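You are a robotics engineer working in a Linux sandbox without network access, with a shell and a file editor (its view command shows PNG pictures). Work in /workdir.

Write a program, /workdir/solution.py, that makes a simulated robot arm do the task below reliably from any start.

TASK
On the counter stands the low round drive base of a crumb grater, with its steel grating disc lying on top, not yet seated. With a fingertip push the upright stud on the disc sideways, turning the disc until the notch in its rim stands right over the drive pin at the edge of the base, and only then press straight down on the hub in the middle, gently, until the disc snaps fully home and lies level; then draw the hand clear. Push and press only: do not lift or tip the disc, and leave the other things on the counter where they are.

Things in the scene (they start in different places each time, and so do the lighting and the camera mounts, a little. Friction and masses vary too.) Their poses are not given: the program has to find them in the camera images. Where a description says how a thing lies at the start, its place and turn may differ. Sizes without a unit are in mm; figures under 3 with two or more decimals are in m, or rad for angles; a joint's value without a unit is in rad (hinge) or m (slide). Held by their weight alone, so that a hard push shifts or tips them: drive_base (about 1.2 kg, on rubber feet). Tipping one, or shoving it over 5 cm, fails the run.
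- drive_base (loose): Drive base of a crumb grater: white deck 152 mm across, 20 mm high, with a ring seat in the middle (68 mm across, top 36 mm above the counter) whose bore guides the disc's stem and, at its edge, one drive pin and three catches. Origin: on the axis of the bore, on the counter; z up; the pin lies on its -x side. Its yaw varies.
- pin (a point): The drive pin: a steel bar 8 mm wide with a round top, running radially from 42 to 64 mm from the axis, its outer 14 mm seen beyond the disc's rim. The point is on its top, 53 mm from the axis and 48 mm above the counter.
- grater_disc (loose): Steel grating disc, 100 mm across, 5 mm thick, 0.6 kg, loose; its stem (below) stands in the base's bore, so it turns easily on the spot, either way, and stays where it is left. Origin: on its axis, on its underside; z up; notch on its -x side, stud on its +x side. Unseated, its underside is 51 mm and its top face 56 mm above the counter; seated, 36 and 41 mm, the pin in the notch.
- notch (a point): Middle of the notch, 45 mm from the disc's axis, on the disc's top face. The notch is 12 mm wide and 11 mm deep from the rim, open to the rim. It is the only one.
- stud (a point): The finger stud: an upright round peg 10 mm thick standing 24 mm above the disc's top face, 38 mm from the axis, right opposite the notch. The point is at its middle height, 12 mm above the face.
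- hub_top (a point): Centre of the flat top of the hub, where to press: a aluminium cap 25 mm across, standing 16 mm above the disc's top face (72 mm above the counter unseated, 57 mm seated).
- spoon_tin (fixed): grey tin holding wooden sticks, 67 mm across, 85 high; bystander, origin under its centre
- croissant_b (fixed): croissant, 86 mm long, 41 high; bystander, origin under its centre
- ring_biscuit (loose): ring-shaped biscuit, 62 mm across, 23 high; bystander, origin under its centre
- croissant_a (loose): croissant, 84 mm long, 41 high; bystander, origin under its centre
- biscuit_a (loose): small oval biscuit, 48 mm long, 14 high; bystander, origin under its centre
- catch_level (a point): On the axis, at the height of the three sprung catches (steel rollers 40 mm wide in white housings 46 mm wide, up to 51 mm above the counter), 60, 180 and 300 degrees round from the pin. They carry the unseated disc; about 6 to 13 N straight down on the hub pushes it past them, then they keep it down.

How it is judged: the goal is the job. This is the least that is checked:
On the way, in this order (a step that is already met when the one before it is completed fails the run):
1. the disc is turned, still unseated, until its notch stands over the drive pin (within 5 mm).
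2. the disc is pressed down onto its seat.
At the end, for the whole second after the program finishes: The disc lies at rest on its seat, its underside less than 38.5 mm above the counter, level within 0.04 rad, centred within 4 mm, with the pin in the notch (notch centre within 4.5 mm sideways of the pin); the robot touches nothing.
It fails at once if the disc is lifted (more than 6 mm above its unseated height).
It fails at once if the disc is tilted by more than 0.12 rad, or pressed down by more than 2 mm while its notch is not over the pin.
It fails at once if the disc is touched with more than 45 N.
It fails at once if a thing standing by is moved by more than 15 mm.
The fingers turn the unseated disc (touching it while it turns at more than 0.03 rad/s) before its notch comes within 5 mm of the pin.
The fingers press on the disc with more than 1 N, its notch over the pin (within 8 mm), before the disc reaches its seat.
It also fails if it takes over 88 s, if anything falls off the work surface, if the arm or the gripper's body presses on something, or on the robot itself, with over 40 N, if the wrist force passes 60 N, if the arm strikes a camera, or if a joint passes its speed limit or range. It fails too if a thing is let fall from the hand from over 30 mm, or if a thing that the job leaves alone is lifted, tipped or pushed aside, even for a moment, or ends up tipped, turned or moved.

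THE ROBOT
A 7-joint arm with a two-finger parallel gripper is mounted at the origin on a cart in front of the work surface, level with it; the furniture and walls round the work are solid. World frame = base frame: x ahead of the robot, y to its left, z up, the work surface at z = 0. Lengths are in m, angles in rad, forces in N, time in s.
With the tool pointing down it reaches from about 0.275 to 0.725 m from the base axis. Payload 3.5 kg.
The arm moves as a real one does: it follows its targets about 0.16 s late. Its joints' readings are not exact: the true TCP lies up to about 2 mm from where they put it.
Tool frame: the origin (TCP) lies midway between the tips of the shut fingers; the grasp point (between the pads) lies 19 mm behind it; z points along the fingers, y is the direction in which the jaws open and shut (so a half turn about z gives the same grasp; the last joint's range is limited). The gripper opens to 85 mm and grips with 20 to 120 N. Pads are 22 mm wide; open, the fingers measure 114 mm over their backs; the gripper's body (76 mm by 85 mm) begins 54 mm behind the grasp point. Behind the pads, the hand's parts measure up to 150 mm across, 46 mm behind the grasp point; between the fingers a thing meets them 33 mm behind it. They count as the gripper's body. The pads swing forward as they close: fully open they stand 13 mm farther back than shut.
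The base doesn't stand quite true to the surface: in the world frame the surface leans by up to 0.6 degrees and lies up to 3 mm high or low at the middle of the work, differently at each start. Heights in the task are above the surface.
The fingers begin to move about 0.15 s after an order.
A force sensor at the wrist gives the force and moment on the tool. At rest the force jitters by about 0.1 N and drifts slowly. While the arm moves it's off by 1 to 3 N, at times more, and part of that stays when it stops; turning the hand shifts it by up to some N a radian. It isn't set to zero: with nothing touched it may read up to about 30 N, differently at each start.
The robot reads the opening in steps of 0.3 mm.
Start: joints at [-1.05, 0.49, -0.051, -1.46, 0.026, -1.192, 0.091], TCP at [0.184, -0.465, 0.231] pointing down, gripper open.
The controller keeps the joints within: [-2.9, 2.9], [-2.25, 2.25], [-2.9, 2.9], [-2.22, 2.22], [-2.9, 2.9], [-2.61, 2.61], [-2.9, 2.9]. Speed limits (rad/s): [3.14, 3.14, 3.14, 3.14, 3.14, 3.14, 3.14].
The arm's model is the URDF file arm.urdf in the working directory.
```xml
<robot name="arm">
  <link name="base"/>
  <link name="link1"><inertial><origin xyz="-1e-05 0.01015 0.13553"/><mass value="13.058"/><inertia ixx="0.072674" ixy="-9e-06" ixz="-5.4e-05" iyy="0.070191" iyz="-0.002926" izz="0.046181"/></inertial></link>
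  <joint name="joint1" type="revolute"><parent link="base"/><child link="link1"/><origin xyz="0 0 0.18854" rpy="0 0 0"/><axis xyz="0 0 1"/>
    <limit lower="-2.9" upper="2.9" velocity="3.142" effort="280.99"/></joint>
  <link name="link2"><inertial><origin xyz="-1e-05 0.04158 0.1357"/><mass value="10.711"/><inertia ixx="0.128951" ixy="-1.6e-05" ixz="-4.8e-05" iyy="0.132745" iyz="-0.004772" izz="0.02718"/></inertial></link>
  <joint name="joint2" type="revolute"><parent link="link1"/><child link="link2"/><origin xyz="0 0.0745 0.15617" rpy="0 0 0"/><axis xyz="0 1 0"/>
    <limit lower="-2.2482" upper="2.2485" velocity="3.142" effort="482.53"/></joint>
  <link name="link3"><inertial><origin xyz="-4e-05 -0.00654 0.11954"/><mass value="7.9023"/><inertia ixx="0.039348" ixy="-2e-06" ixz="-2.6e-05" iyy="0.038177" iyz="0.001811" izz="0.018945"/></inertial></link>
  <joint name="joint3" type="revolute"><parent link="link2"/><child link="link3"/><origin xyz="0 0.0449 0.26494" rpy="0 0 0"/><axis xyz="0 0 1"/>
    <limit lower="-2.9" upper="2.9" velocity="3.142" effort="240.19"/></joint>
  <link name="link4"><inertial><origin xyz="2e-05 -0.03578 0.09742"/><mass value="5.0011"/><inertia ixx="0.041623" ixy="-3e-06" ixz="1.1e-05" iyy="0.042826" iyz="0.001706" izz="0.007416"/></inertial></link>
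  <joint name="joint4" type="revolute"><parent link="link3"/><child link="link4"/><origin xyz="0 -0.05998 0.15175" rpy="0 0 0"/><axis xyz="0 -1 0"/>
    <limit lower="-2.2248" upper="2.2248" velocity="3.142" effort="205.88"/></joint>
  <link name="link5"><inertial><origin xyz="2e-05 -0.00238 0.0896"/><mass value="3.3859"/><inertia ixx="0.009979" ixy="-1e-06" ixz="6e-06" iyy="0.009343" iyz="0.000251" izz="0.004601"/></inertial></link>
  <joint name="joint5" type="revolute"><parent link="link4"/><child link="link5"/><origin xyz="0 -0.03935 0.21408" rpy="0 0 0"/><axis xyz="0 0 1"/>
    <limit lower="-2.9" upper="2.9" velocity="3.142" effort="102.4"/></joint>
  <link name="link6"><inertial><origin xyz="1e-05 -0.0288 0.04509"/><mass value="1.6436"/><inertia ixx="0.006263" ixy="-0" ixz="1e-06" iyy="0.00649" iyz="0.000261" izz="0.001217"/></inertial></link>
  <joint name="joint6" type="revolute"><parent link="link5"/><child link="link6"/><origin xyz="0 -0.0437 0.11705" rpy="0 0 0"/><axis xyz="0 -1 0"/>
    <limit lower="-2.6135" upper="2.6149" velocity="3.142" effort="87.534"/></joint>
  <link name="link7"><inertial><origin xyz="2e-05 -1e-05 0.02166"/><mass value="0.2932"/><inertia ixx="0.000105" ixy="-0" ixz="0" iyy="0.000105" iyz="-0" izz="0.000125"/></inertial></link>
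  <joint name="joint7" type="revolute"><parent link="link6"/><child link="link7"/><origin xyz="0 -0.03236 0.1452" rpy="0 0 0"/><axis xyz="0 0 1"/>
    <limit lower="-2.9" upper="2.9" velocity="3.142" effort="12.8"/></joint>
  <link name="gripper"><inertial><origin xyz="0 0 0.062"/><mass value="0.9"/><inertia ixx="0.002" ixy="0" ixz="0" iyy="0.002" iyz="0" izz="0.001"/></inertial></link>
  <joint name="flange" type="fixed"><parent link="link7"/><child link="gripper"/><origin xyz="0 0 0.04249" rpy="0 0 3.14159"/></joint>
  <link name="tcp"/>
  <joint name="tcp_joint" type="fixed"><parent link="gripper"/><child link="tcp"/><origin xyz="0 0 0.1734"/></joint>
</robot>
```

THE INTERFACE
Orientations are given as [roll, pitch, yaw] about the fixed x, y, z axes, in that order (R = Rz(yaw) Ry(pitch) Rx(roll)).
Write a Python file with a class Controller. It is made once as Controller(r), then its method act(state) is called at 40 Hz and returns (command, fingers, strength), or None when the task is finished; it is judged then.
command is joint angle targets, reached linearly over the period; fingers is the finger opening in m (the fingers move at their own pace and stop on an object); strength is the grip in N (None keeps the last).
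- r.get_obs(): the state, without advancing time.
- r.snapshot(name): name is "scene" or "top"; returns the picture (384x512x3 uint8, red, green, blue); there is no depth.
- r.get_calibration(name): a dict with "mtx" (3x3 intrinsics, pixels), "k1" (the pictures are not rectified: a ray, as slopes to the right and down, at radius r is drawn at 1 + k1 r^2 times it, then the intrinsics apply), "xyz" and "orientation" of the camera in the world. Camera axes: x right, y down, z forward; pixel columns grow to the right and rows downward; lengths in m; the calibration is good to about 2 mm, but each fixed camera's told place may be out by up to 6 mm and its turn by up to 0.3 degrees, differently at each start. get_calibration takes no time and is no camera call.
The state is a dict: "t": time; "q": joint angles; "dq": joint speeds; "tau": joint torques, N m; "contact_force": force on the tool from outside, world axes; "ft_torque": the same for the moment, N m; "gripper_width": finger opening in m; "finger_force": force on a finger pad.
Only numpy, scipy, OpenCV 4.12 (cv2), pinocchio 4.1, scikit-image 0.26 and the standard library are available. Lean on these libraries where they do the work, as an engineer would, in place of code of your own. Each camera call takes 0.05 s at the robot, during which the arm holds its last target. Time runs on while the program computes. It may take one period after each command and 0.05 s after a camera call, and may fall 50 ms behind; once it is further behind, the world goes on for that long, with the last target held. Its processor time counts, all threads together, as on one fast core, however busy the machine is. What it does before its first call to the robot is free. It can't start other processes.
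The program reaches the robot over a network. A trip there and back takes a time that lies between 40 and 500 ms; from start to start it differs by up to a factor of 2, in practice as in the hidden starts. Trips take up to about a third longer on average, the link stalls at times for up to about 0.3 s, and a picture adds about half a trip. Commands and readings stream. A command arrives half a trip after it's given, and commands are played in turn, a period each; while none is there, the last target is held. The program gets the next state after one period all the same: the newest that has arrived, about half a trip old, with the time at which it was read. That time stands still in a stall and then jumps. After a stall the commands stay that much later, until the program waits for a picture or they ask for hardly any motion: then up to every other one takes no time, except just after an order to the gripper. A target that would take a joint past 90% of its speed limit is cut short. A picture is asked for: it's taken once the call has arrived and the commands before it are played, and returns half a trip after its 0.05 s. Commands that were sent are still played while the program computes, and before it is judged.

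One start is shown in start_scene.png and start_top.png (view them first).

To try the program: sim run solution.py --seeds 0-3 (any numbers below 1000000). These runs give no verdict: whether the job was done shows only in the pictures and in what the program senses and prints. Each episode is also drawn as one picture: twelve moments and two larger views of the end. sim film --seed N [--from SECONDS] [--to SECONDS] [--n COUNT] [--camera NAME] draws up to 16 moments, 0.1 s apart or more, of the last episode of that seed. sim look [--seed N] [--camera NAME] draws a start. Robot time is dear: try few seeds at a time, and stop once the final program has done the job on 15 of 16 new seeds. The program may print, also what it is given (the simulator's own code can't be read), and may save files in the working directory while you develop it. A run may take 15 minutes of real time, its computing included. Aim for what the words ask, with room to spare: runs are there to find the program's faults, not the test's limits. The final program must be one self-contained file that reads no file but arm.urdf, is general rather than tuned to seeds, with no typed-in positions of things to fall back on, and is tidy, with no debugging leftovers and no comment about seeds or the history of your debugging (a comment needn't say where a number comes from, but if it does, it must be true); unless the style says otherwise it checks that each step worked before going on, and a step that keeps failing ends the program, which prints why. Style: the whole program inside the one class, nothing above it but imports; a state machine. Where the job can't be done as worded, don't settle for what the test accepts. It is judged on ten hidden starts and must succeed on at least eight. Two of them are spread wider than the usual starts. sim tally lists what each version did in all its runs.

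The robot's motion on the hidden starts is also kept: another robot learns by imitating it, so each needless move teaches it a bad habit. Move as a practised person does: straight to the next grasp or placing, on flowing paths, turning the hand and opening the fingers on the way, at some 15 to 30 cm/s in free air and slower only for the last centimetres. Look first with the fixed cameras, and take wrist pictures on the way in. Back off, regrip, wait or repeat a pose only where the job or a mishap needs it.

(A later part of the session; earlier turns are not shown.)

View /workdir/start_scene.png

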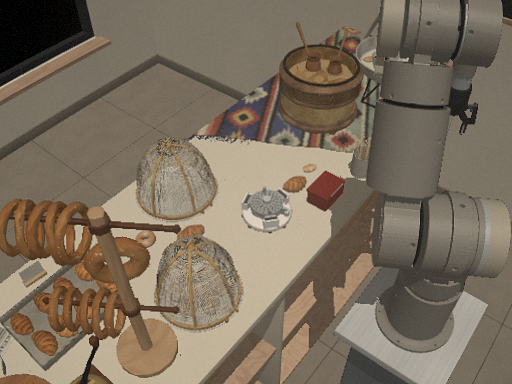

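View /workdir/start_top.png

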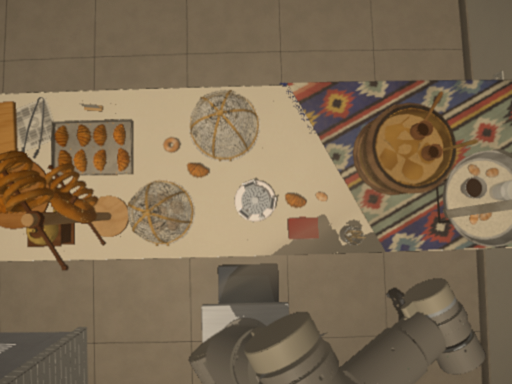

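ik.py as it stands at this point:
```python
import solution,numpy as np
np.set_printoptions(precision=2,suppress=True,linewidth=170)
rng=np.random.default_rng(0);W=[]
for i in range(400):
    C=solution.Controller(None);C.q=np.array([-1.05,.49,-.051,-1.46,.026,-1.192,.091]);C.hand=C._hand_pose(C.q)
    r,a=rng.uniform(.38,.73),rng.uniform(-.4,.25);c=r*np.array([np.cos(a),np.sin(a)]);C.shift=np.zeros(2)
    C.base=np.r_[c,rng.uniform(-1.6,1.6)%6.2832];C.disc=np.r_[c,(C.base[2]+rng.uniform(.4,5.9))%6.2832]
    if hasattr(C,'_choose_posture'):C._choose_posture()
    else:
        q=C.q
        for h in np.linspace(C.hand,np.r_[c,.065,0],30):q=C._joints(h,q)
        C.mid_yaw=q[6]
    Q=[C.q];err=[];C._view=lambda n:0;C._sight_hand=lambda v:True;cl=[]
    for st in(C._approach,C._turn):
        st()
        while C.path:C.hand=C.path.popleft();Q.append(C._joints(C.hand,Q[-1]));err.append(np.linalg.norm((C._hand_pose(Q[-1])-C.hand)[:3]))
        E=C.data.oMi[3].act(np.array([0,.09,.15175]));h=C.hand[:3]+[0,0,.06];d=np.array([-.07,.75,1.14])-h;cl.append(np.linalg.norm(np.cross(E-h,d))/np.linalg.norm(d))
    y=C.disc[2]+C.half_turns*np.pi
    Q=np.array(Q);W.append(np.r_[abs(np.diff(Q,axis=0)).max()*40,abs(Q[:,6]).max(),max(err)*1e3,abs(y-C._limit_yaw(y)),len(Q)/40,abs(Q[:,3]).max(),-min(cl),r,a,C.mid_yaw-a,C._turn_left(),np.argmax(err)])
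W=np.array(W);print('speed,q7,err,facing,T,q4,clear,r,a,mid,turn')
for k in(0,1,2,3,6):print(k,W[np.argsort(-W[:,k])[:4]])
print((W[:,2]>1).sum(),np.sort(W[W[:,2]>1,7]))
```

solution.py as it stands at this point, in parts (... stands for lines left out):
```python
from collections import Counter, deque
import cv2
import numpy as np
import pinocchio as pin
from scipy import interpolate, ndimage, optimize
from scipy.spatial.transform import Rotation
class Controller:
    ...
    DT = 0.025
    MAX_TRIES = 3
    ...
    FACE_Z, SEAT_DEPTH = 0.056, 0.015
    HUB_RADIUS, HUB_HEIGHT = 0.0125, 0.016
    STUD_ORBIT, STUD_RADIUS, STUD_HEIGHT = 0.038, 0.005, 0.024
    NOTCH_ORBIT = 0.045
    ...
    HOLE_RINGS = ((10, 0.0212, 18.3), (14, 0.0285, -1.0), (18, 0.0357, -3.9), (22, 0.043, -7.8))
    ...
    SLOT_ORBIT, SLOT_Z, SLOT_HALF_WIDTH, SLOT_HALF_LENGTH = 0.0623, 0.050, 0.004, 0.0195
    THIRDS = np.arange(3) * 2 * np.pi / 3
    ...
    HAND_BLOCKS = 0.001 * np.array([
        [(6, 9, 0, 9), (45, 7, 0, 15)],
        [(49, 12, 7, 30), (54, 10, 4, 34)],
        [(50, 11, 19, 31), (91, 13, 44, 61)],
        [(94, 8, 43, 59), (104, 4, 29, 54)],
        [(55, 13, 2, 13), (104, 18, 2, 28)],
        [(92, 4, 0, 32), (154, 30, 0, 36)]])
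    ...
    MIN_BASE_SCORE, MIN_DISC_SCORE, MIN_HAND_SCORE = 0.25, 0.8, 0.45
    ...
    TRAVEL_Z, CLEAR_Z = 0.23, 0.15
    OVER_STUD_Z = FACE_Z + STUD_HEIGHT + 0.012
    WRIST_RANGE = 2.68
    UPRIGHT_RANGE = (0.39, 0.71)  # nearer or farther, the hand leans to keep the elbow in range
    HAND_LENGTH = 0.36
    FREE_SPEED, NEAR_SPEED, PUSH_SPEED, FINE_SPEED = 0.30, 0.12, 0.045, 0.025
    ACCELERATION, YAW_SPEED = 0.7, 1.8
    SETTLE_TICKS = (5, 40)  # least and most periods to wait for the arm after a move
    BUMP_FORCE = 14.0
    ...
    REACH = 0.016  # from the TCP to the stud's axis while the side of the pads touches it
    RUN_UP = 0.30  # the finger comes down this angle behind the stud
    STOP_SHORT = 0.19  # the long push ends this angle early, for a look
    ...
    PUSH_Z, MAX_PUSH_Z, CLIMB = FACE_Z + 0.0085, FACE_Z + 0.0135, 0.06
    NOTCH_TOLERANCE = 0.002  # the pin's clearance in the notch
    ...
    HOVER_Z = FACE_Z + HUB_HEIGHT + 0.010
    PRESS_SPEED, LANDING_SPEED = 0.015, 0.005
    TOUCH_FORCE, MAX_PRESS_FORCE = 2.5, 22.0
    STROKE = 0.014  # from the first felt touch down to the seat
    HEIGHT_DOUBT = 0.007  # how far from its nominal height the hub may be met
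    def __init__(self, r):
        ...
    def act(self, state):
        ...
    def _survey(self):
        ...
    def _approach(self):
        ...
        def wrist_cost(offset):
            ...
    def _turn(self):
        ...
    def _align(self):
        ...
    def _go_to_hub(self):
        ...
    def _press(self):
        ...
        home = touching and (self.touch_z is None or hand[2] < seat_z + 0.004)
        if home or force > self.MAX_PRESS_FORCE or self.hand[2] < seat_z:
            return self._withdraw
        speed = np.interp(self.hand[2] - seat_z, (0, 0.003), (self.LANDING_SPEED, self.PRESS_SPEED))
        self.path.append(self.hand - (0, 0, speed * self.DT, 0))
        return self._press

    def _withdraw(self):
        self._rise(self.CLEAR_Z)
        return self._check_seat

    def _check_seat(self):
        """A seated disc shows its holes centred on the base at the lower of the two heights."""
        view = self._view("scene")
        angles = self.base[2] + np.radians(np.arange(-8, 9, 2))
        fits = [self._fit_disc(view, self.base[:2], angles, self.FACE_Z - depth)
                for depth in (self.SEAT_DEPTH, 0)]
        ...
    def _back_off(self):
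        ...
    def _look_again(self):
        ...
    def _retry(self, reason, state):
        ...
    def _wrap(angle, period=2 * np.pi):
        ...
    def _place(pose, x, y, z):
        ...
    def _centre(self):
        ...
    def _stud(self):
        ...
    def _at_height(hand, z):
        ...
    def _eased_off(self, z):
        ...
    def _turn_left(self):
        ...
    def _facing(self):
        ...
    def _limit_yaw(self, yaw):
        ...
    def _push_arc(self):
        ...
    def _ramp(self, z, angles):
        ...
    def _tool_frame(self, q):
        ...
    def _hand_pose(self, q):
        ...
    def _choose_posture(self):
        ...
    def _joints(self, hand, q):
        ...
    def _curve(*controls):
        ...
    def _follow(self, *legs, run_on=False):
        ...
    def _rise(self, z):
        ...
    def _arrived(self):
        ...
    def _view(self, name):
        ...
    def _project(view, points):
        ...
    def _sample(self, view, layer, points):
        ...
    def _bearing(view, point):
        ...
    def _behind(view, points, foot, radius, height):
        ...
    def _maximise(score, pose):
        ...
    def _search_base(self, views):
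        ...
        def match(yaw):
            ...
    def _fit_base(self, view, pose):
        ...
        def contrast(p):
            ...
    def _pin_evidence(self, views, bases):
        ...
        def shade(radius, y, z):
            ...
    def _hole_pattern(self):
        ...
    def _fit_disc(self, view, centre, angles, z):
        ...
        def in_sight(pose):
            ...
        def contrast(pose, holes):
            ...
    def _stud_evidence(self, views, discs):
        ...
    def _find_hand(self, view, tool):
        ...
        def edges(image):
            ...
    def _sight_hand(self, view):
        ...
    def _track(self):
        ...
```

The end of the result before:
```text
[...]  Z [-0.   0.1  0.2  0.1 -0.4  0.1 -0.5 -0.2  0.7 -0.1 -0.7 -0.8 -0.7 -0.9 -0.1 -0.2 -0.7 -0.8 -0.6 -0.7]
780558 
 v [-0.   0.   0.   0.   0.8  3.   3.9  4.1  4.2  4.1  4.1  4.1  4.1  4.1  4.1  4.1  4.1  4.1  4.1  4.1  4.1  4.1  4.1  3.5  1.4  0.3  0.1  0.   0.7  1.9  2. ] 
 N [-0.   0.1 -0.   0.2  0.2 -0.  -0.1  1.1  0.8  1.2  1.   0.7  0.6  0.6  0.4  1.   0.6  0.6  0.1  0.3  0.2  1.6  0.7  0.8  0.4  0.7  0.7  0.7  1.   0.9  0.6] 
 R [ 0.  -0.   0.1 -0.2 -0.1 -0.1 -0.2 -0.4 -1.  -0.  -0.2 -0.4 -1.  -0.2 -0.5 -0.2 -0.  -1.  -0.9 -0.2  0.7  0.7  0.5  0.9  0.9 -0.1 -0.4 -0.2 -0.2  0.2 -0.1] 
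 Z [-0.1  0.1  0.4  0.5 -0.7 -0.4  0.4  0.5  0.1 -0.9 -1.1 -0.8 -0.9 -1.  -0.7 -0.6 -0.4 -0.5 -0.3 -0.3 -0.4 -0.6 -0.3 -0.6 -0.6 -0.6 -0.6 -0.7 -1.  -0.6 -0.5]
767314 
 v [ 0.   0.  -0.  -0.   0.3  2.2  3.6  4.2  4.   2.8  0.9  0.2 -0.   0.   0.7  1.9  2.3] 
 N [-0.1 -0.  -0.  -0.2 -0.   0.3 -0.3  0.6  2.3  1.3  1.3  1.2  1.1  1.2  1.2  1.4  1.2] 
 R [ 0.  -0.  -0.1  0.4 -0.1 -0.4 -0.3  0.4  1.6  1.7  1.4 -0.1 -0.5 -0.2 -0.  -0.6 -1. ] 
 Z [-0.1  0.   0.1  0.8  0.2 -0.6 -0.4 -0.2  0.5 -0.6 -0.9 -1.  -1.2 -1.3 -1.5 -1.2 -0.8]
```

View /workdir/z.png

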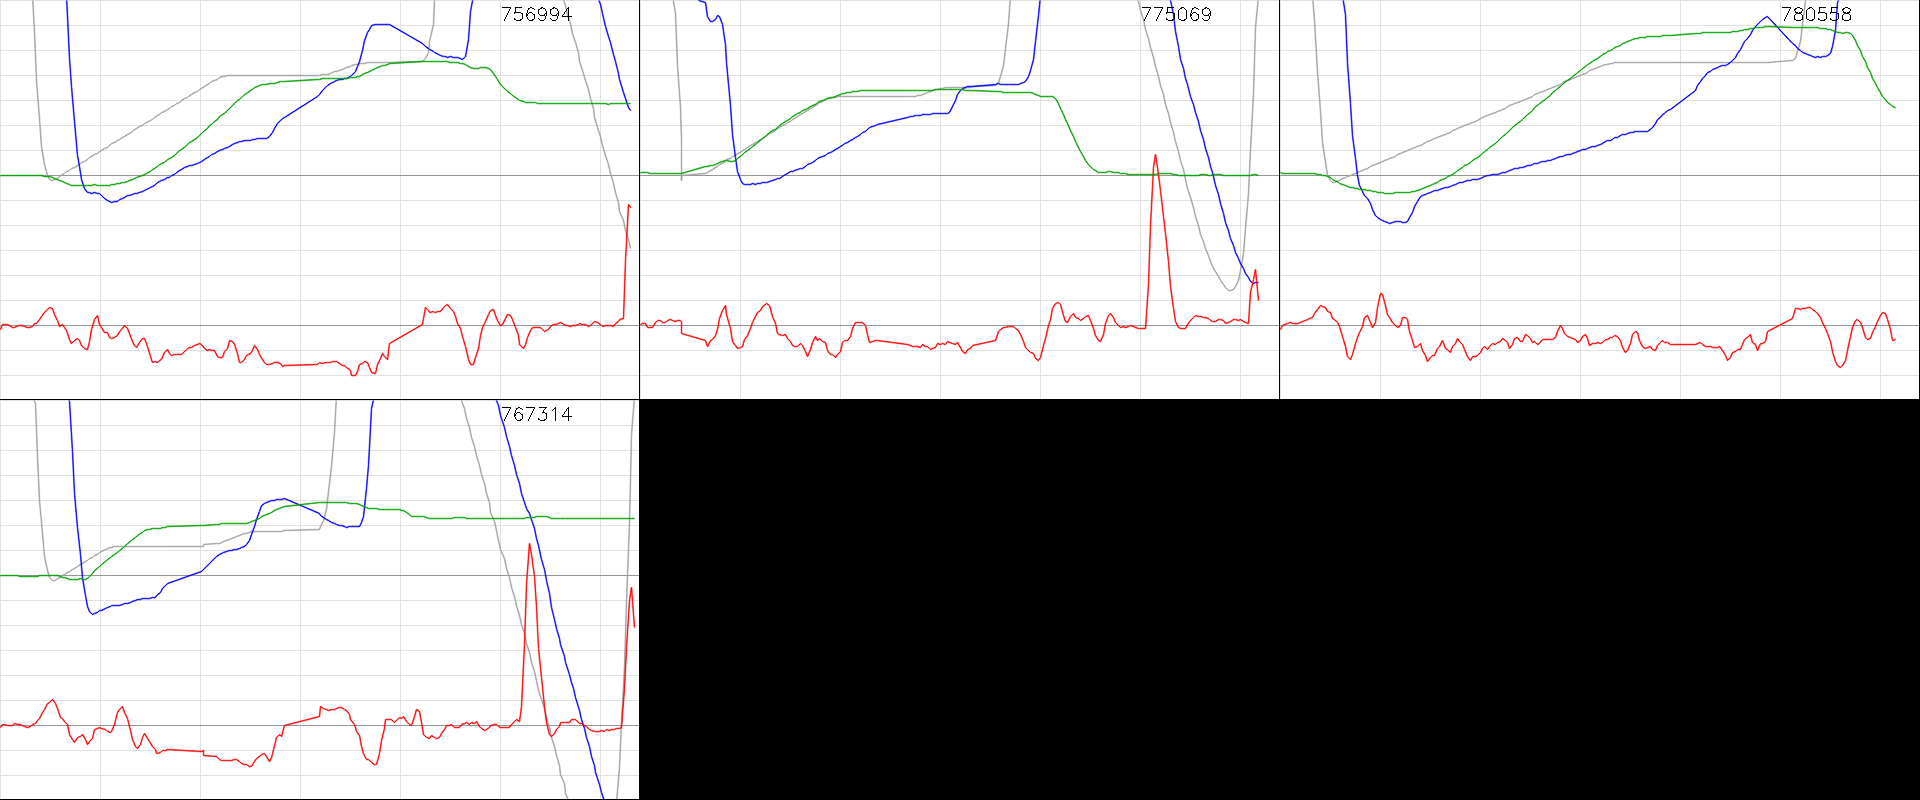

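```bash
cd /workdir; cat edh.py - > ed9.py <<'E'
rep("    def _withdraw(self):\n",'''    def _withdraw(self):
        """Draw the hand straight up, clear of the grater."""
        if self.touch_z is None:
            print("Warning: the catches' resistance was not felt.")
''')
open('solution.py','w').write(s)
E
python3 ed9.py; sed -i 's/C.half_turns\*np.pi/C.yaw_offset/' ik.py; python3 ik.py | grep '^[0-9s]'; sim run solution.py --seeds 2000-2007 | grep -v "printed"
```

```text
speed,q7,err,facing,T,q4,clear,r,a,mid,turn
0 [[  2.12   2.57   0.     0.     4.72   2.01  -0.16   0.39  -0.31   0.14   2.11 182.  ]
1 [[  1.4    2.79   0.     0.17   6.25   2.05  -0.15   0.41  -0.19   0.14  -3.   240.  ]
2 [[  1.57   1.9    0.     0.     5.1    1.69  -0.19   0.72  -0.03   0.33   1.28  98.  ]
3 [[  2.08   2.59   0.     0.27   5.5    1.74  -0.17   0.51  -0.37   0.23   3.01 156.  ]
6 [[  1.12   1.63   0.     0.     4.6    1.93  -0.14   0.44  -0.09   0.13   1.65  46.  ]
0 []
seed 2000: ran (13.79 s, 0.07 s of it while the program computed)
  peaks (forces smoothed over 0.04 s; joint_speed as a share of its limit): {'wrist_N': 6.81, 'joint_speed': 0.38}
    Disc seated, notch 0.2 mm from the pin.
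seed 2001: ran (12.87 s, 0.07 s of it while the program computed)
  peaks (forces smoothed over 0.04 s; joint_speed as a share of its limit): {'wrist_N': 7.35, 'joint_speed': 0.49}
    Disc seated, notch 0.2 mm from the pin.
seed 2002: ran (12.9 s, 0.07 s of it while the program computed)
  peaks (forces smoothed over 0.04 s; joint_speed as a share of its limit): {'wrist_N': 6.51, 'joint_speed': 0.33}
    Disc seated, notch 0.5 mm from the pin.
seed 2003: ran (13.02 s, 0.07 s of it while the program computed)
  peaks (forces smoothed over 0.04 s; joint_speed as a share of its limit): {'wrist_N': 6.81, 'joint_speed': 0.37}
    Disc seated, notch 0.3 mm from the pin.
seed 2004: ran (13.67 s, 0.07 s of it while the program computed)
  peaks (forces smoothed over 0.04 s; joint_speed as a share of its limit): {'wrist_N': 6.93, 'joint_speed': 0.37}
    Disc seated, notch 0.2 mm from the pin.
seed 2005: ran (13.14 s, 0.07 s of it while the program computed)
  peaks (forces smoothed over 0.04 s; joint_speed as a share of its limit): {'wrist_N': 6.54, 'joint_speed': 0.35}
    Disc seated, notch 0.0 mm from the pin.
seed 2006: ran (14.65 s, 0.07 s of it while the program computed)
  peaks (forces smoothed over 0.04 s; joint_speed as a share of its limit): {'wrist_N': 7.07, 'joint_speed': 0.37}
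    Disc seated, notch 0.3 mm from the pin.
seed 2007: ran (12.02 s, 0.07 s of it while the program computed)
  peaks (forces smoothed over 0.04 s; joint_speed as a share of its limit): {'wrist_N': 6.92, 'joint_speed': 0.34}
    Disc seated, notch 0.3 mm from the pin.
seed 2000 drawn, picture: /workdir/pics/film_53_2000.png
seed 2001 drawn, picture: /workdir/pics/film_53_2001.png
seed 2002 drawn, picture: /workdir/pics/film_53_2002.png
seed 2003 drawn, picture: /workdir/pics/film_53_2003.png
seed 2004 drawn, picture: /workdir/pics/film_53_2004.png
seed 2005 drawn, picture: /workdir/pics/film_53_2005.png
seed 2006 drawn, picture: /workdir/pics/film_53_2006.png
seed 2007 drawn, picture: /workdir/pics/film_53_2007.png
8 run
```

```bash
cd /workdir; sim run solution.py --seeds 2008-2015 | grep -v "printed\|drawn"; sim tally; python3 -c "
import cv2,glob,numpy as np
T=[cv2.resize(cv2.imread(glob.glob(f'pics/film_*_{s}.png')[0])[850:990,840:1030],None,fx=2.5,fy=2.5,interpolation=cv2.INTER_CUBIC) for s in range(2000,2016)]
cv2.imwrite('z.png',np.vstack([np.hstack(T[i:i+4]) for i in range(0,16,4)]))"; f=$(sim film --seed 2006 --from 1 --to 13 --n 16 | awk '{print $NF}'); cp $f z2.png; sed -n '/def _retry/,/def _view/p' solution.py; grep -n -i "seed\|debug" solution.py
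```

View /workdir/z.png

View /workdir/z2.png

```text
seed 2008: ran (11.88 s, 0.07 s of it while the program computed)
  peaks (forces smoothed over 0.04 s; joint_speed as a share of its limit): {'wrist_N': 8.65, 'joint_speed': 0.36}
    Disc seated, notch 0.4 mm from the pin.
seed 2009: ran (13.41 s, 0.07 s of it while the program computed)
  peaks (forces smoothed over 0.04 s; joint_speed as a share of its limit): {'wrist_N': 5.48, 'joint_speed': 0.35}
    Disc seated, notch 0.1 mm from the pin.
seed 2010: ran (13.3 s, 0.07 s of it while the program computed)
  peaks (forces smoothed over 0.04 s; joint_speed as a share of its limit): {'wrist_N': 5.77, 'joint_speed': 0.36}
    Disc seated, notch 0.0 mm from the pin.
seed 2011: ran (11.87 s, 0.07 s of it while the program computed)
  peaks (forces smoothed over 0.04 s; joint_speed as a share of its limit): {'wrist_N': 7.42, 'joint_speed': 0.36}
    Disc seated, notch 0.1 mm from the pin.
seed 2012: ran (13.91 s, 0.07 s of it while the program computed)
  peaks (forces smoothed over 0.04 s; joint_speed as a share of its limit): {'wrist_N': 5.17, 'joint_speed': 0.37}
    Disc seated, notch 0.3 mm from the pin.
seed 2013: ran (11.67 s, 0.07 s of it while the program computed)
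  peaks (forces smoothed over 0.04 s; joint_speed as a share of its limit): {'wrist_N': 6.41, 'joint_speed': 0.35}
    Disc seated, notch 0.4 mm from the pin.
seed 2014: ran (13.2 s, 0.07 s of it while the program computed)
  peaks (forces smoothed over 0.04 s; joint_speed as a share of its limit): {'wrist_N': 6.37, 'joint_speed': 0.36}
    Disc seated, notch 0.5 mm from the pin.
seed 2015: ran (12.32 s, 0.07 s of it while the program computed)
  peaks (forces smoothed over 0.04 s; joint_speed as a share of its limit): {'wrist_N': 6.63, 'joint_speed': 0.4}
    Disc seated, notch 0.0 mm from the pin.
8 run
versions 1-1: 4 runs
version 2, sil.py: 1 runs, on seeds 1; peak wrist force 1 N, highest fall 0 mm, largest shift of a thing to be left alone 0 mm
version 3, dbg.py: 2 runs, on seeds 0-1; peak wrist force 13 N, highest fall 3 mm, largest shift of a thing to be left alone 0 mm
version 4, dbg.py: 4 runs, on seeds 2-5; peak wrist force 19 N, highest fall 3 mm, largest shift of a thing to be left alone 0 mm
version 5, dbg.py: 6 runs, on seeds 2,5,14,20,70,72; peak wrist force 7 N, highest fall 4 mm, largest shift of a thing to be left alone 0 mm
version 6, dbg.py: 5 runs, on seeds 3,20,34,70,72; peak wrist force 7 N, highest fall 3 mm, largest shift of a thing to be left alone 0 mm
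version 7, fault.py: 2 runs, on seeds 6-7; peak wrist force 7 N, highest fall 2 mm, largest shift of a thing to be left alone 0 mm
version 8, dbg.py: 2 runs, on seeds 68,1000; peak wrist force 8 N, highest fall 2 mm, largest shift of a thing to be left alone 0 mm
version 9, solution.py: 8 runs, on seeds 1000-1007; peak wrist force 8 N, highest fall 3 mm, largest shift of a thing to be left alone 0 mm
version 10, dbg.py: 3 runs, on seeds 68,1000,1003; peak wrist force 6 N, highest fall 3 mm, largest shift of a thing to be left alone 0 mm
version 11, dbg.py: 4 runs, on seeds 3-4,6,1000; peak wrist force 7 N, highest fall 3 mm, largest shift of a thing to be left alone 0 mm
version 12, dbg.py: 4 runs, on seeds 4,68,70,1000; peak wrist force 6 N, highest fall 2 mm, largest shift of a thing to be left alone 0 mm
version 13, solution.py as it stands: 16 runs, on seeds 2000-2015; peak wrist force 9 N, highest fall 3 mm, largest shift of a thing to be left alone 0 mm
    def _retry(self, reason, state):
        """Go on to `state`, unless this failure has come up too often: then leave and stop."""
        self.failures[reason] += 1
        if self.failures[reason] <= self.MAX_TRIES:
            print(f"Trying again: {reason}.")
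            return state
        print(f"Giving up: {reason}.")
        self.path.clear()
        self._rise(max(self.hand[2], self.CLEAR_Z))
        return None

    # ------------------------------------------------------------------ geometry

    @staticmethod
    def _wrap(angle, period=2 * np.pi):
        return (angle + period / 2) % period - period / 2

    @staticmethod
    def _place(pose, x, y, z):
        """World points for coordinates given in the frame of a planar pose; all broadcast."""
        c, s = np.cos(pose[2]), np.sin(pose[2])
        return np.stack(np.broadcast_arrays(pose[0] + c * x - s * y, pose[1] + s * x + c * y, z), -1)

    def _centre(self):
        """The disc's axis in the arm's frame."""
        return self.disc[:2] + self.shift + self.touch_trim

    def _stud(self):
        return self._place((*self._centre(), self.disc[2]), self.STUD_ORBIT, 0, 0)[:2]

    @staticmethod
    def _at_height(hand, z):
        return np.r_[hand[:2], z, hand[3]]

    def _eased_off(self, z):
        """The hand's pose, raised to `z` and drawn a little away from the stud."""
        away = self.hand[:2] - self._stud()
        return np.r_[self.hand[:2] + 0.005 * away / np.linalg.norm(away), z, self.hand[3]]

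    def _turn_left(self):
        """The turn of the disc that would bring its notch over the pin."""
        return self._wrap(self.base[2] - self.disc[2])

    def _facing(self):
        """The disc angle at which the side of the pads would meet the stud squarely."""
        return self.hand[3] - self.yaw_offset

    def _limit_yaw(self, yaw):
        return np.clip(yaw, self.mid_yaw - self.WRIST_RANGE, self.mid_yaw + self.WRIST_RANGE)

    def _push_arc(self):
        """Hand poses that run up to the stud and lead it round to a little short of its goal."""
        end = self._turn_left() - self.sense * self.STOP_SHORT
        angles = self.disc[2] + np.linspace(-self.sense * self.RUN_UP, end, 80)
        yaws = self._limit_yaw(angles + self.yaw_offset)
        x, y, _ = self._place((*self._centre(), angles), self.STUD_ORBIT, 0, 0).T
        facing = yaws - self.yaw_offset
        z = self._ramp(self.PUSH_Z, angles)
        return np.c_[self._place((x, y, facing), 0, -self.sense * self.REACH, z), yaws]

    def _ramp(self, z, angles):
        """The fingertip's height at each angle of a push that begins at height `z`."""
        end = min(z + self.CLIMB * self.STUD_ORBIT * np.ptp(angles), self.MAX_PUSH_Z)
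        return np.linspace(z, end, len(angles))

    # ------------------------------------------------------------------ motion

    def _tool_frame(self, q):
        pin.framesForwardKinematics(self.model, self.data, np.asarray(q))
        return self.data.oMf[self.tcp].copy()

    def _hand_pose(self, q):
        frame = self._tool_frame(q)
        return np.r_[frame.translation, np.arctan2(frame.rotation[1, 0], frame.rotation[0, 0])]

    def _choose_posture(self):
        """Set the elbow's swing, and find the hand's yaw at which the last joint is centred."""
        # The farther the arm reaches, the more its elbow must swing out of the scene camera's sight.
        self.elbow = np.interp(np.linalg.norm(self._centre()), (0.44, 0.68), (0, 0.6))
        q = self.q
        for hand in np.linspace(self.hand, np.r_[self._centre(), self.PUSH_Z, 0], 30):
            q = self._joints(hand, q)
        self.mid_yaw = q[6]

    def _joints(self, hand, q):
        """Inverse kinematics from a nearby `q`; joint 3 eases towards `elbow` as the hand travels."""
        free = [0, 1, 3, 4, 5, 6]
        distance = np.linalg.norm(hand[:2])
        lean = (distance - np.clip(distance, *self.UPRIGHT_RANGE)) / self.HAND_LENGTH
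        rotation = pin.exp3(np.array([hand[1], -hand[0], 0]) * lean / distance)
        rotation = rotation @ pin.rpy.rpyToMatrix(np.pi, 0, hand[3])
        travelled = np.linalg.norm(hand[:3] - self._hand_pose(q)[:3])
        q = q.copy()
        q[2] += (self.elbow - q[2]) * travelled / 0.16
        for _ in range(3):
            jacobian = pin.computeFrameJacobian(self.model, self.data, q, self.tcp, pin.LOCAL_WORLD_ALIGNED)
            frame = pin.updateFramePlacement(self.model, self.data, self.tcp)
            error = np.r_[hand[:3] - frame.translation, pin.log3(rotation @ frame.rotation.T)]
            q[free] += np.linalg.lstsq(jacobian[:, free], error, rcond=0.01)[0]
        return np.clip(q, self.model.lowerPositionLimit + 0.03, self.model.upperPositionLimit - 0.03)

    @staticmethod
    def _curve(*controls):
        """Hand poses along a Bezier curve."""
        return interpolate.BPoly(np.array(controls)[:, None], [0, 1])(np.linspace(0, 1, 120))

    def _follow(self, *legs, run_on=False):
        """Queue one smooth move along legs of (hand poses, top speed); `run_on` omits the stop."""
        poses = np.vstack([self.hand] + [leg for leg, _ in legs])
        limits = np.concatenate([np.full(len(leg), speed) for leg, speed in legs])
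        steps = np.diff(poses, axis=0)
        lengths = np.linalg.norm(steps[:, :3], axis=1) + 1e-7
        limits = np.minimum(limits, self.YAW_SPEED * lengths / (abs(steps[:, 3]) + 1e-9))
        along = np.r_[0, np.cumsum(lengths) - lengths / 2, lengths.sum()]
        reachable = np.r_[0, limits, 0] ** 2 + 2 * self.ACCELERATION * abs(along[1:-1, None] - along)
        times = np.r_[0, np.cumsum(lengths / np.sqrt(reachable.min(1)))]
        pad = 5
        ticks = np.arange(-pad, np.ceil(times[-1] / self.DT) + pad + 1) * self.DT
        samples = np.column_stack([np.interp(ticks, times, column) for column in poses.T])
        samples = ndimage.gaussian_filter1d(samples, 2.5, axis=0, mode="nearest", radius=pad)
        self.path.extend(samples[1:-2 * pad] if run_on else samples[1:])
        self.settling = 0 if run_on else self.SETTLE_TICKS[1]
        self.guarded = True

    def _rise(self, z):
        self._follow((self._curve(self.hand, self._at_height(self.hand, z)), self.FREE_SPEED))
        self.guarded = False

    def _arrived(self):
        """Whether the lagging arm has nearly caught up with the end of its path."""
        lag = np.linalg.norm(self._hand_pose(self.obs["q"])[:3] - self.hand[:3])
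        caught_up = lag < 0.0025 and self.SETTLE_TICKS[1] - self.settling >= self.SETTLE_TICKS[0]
        self.settling = 0 if caught_up else max(self.settling - 1, 0)
        return self.settling == 0

    # ------------------------------------------------------------------ pictures

    def _view(self, name):
```

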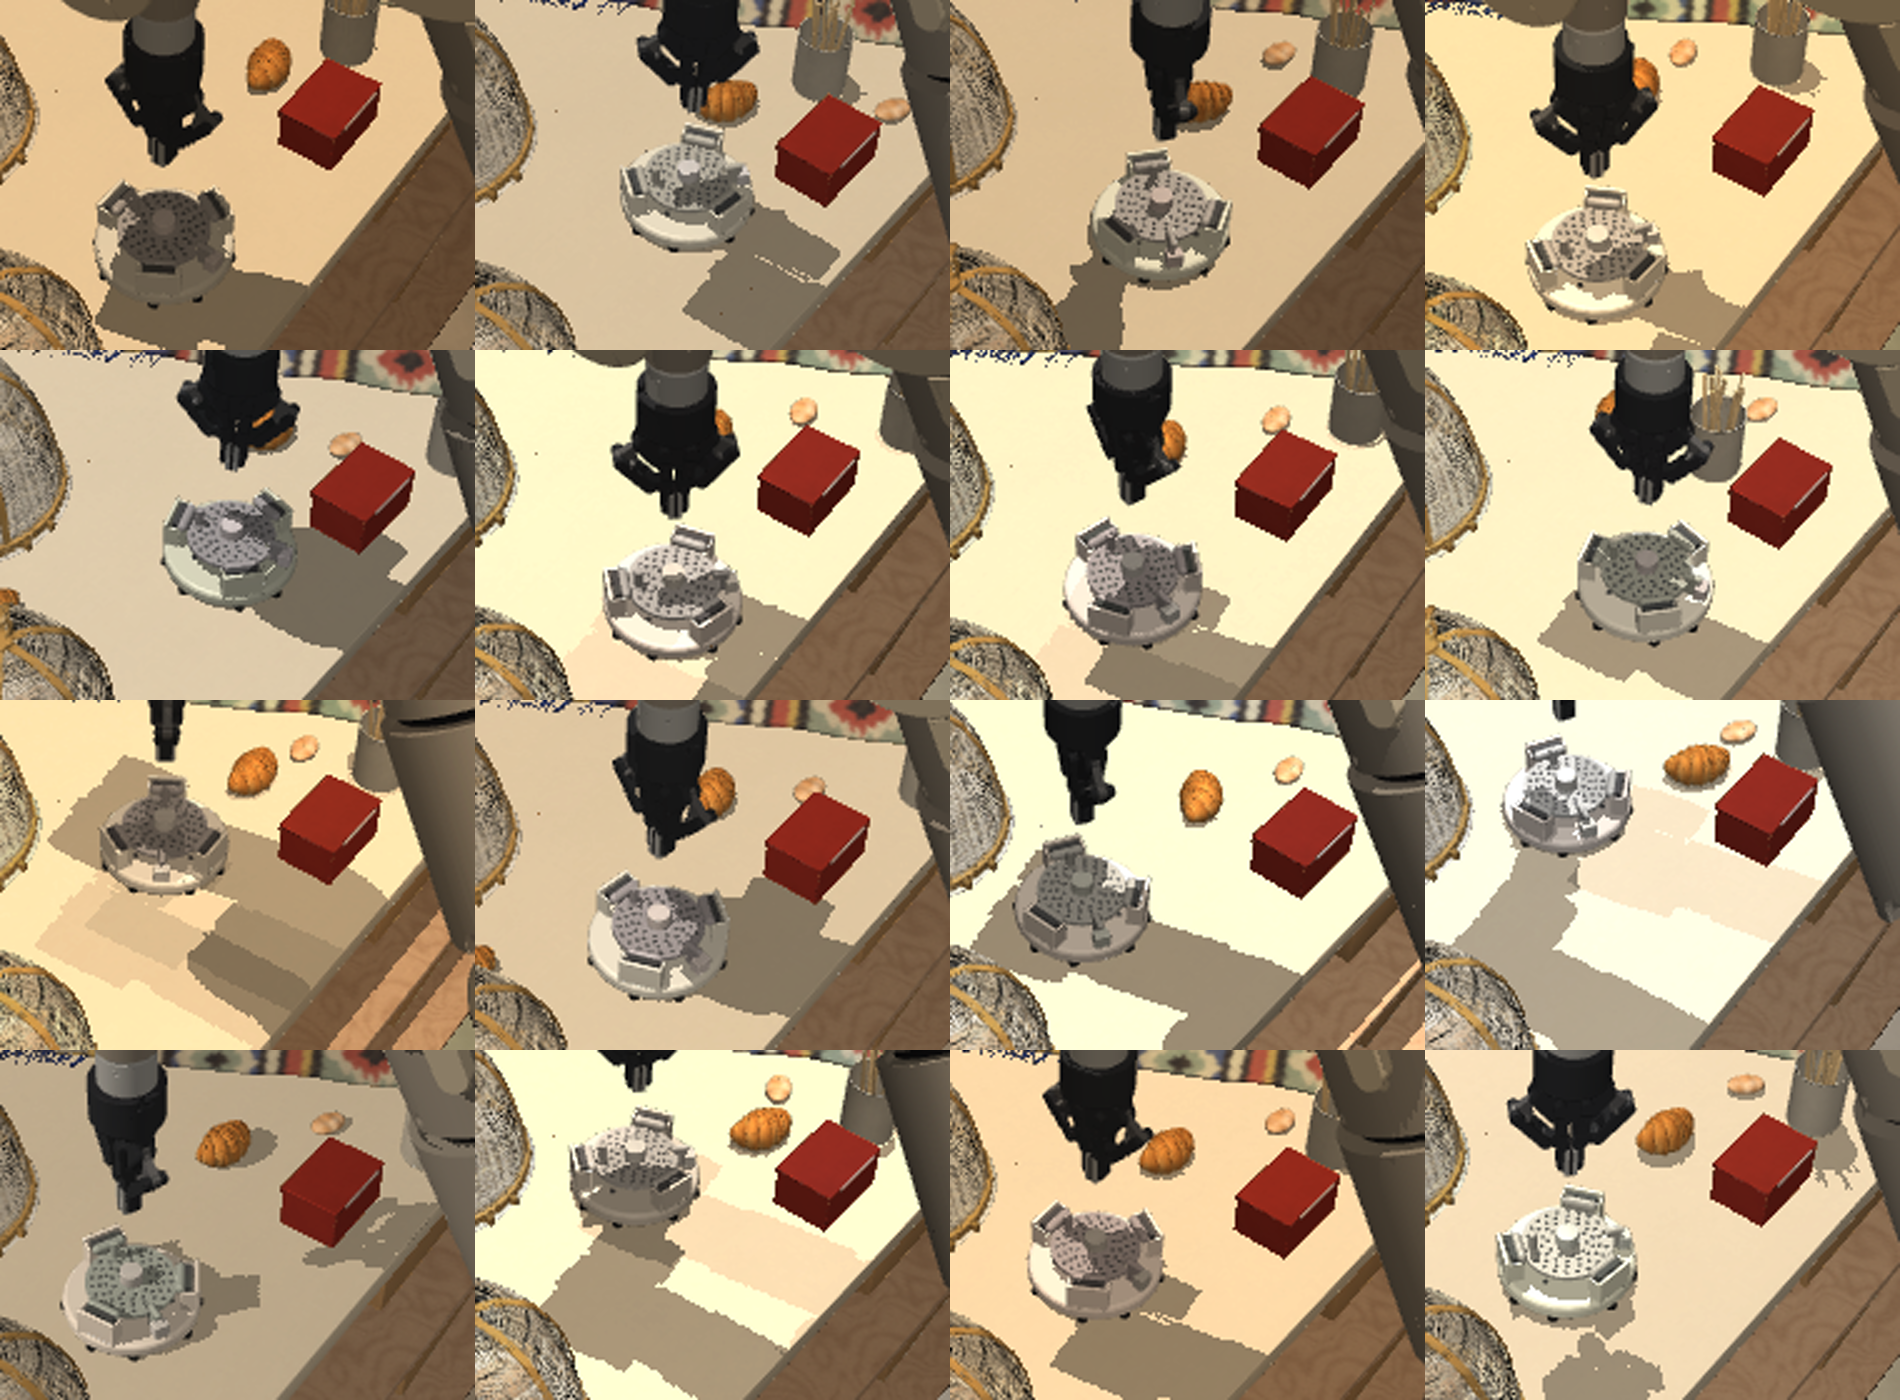

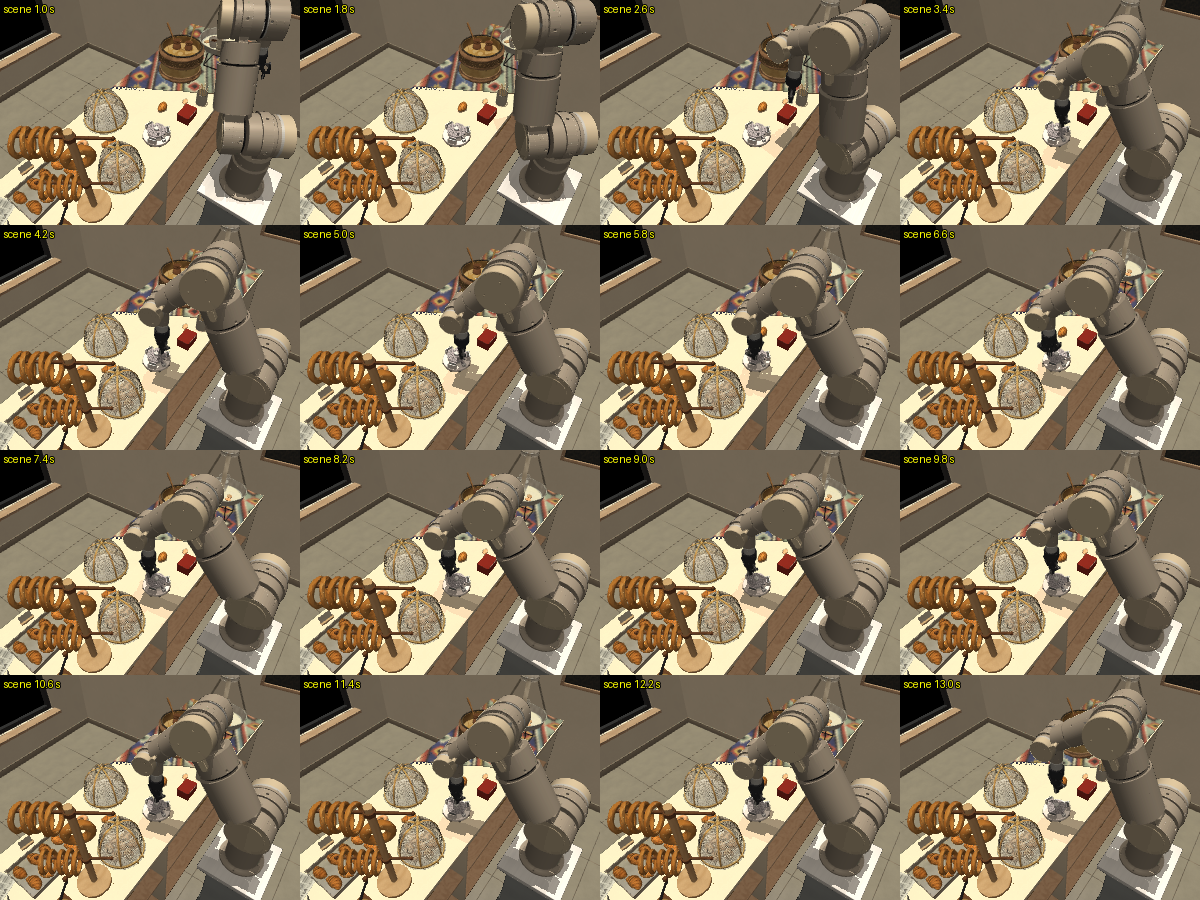

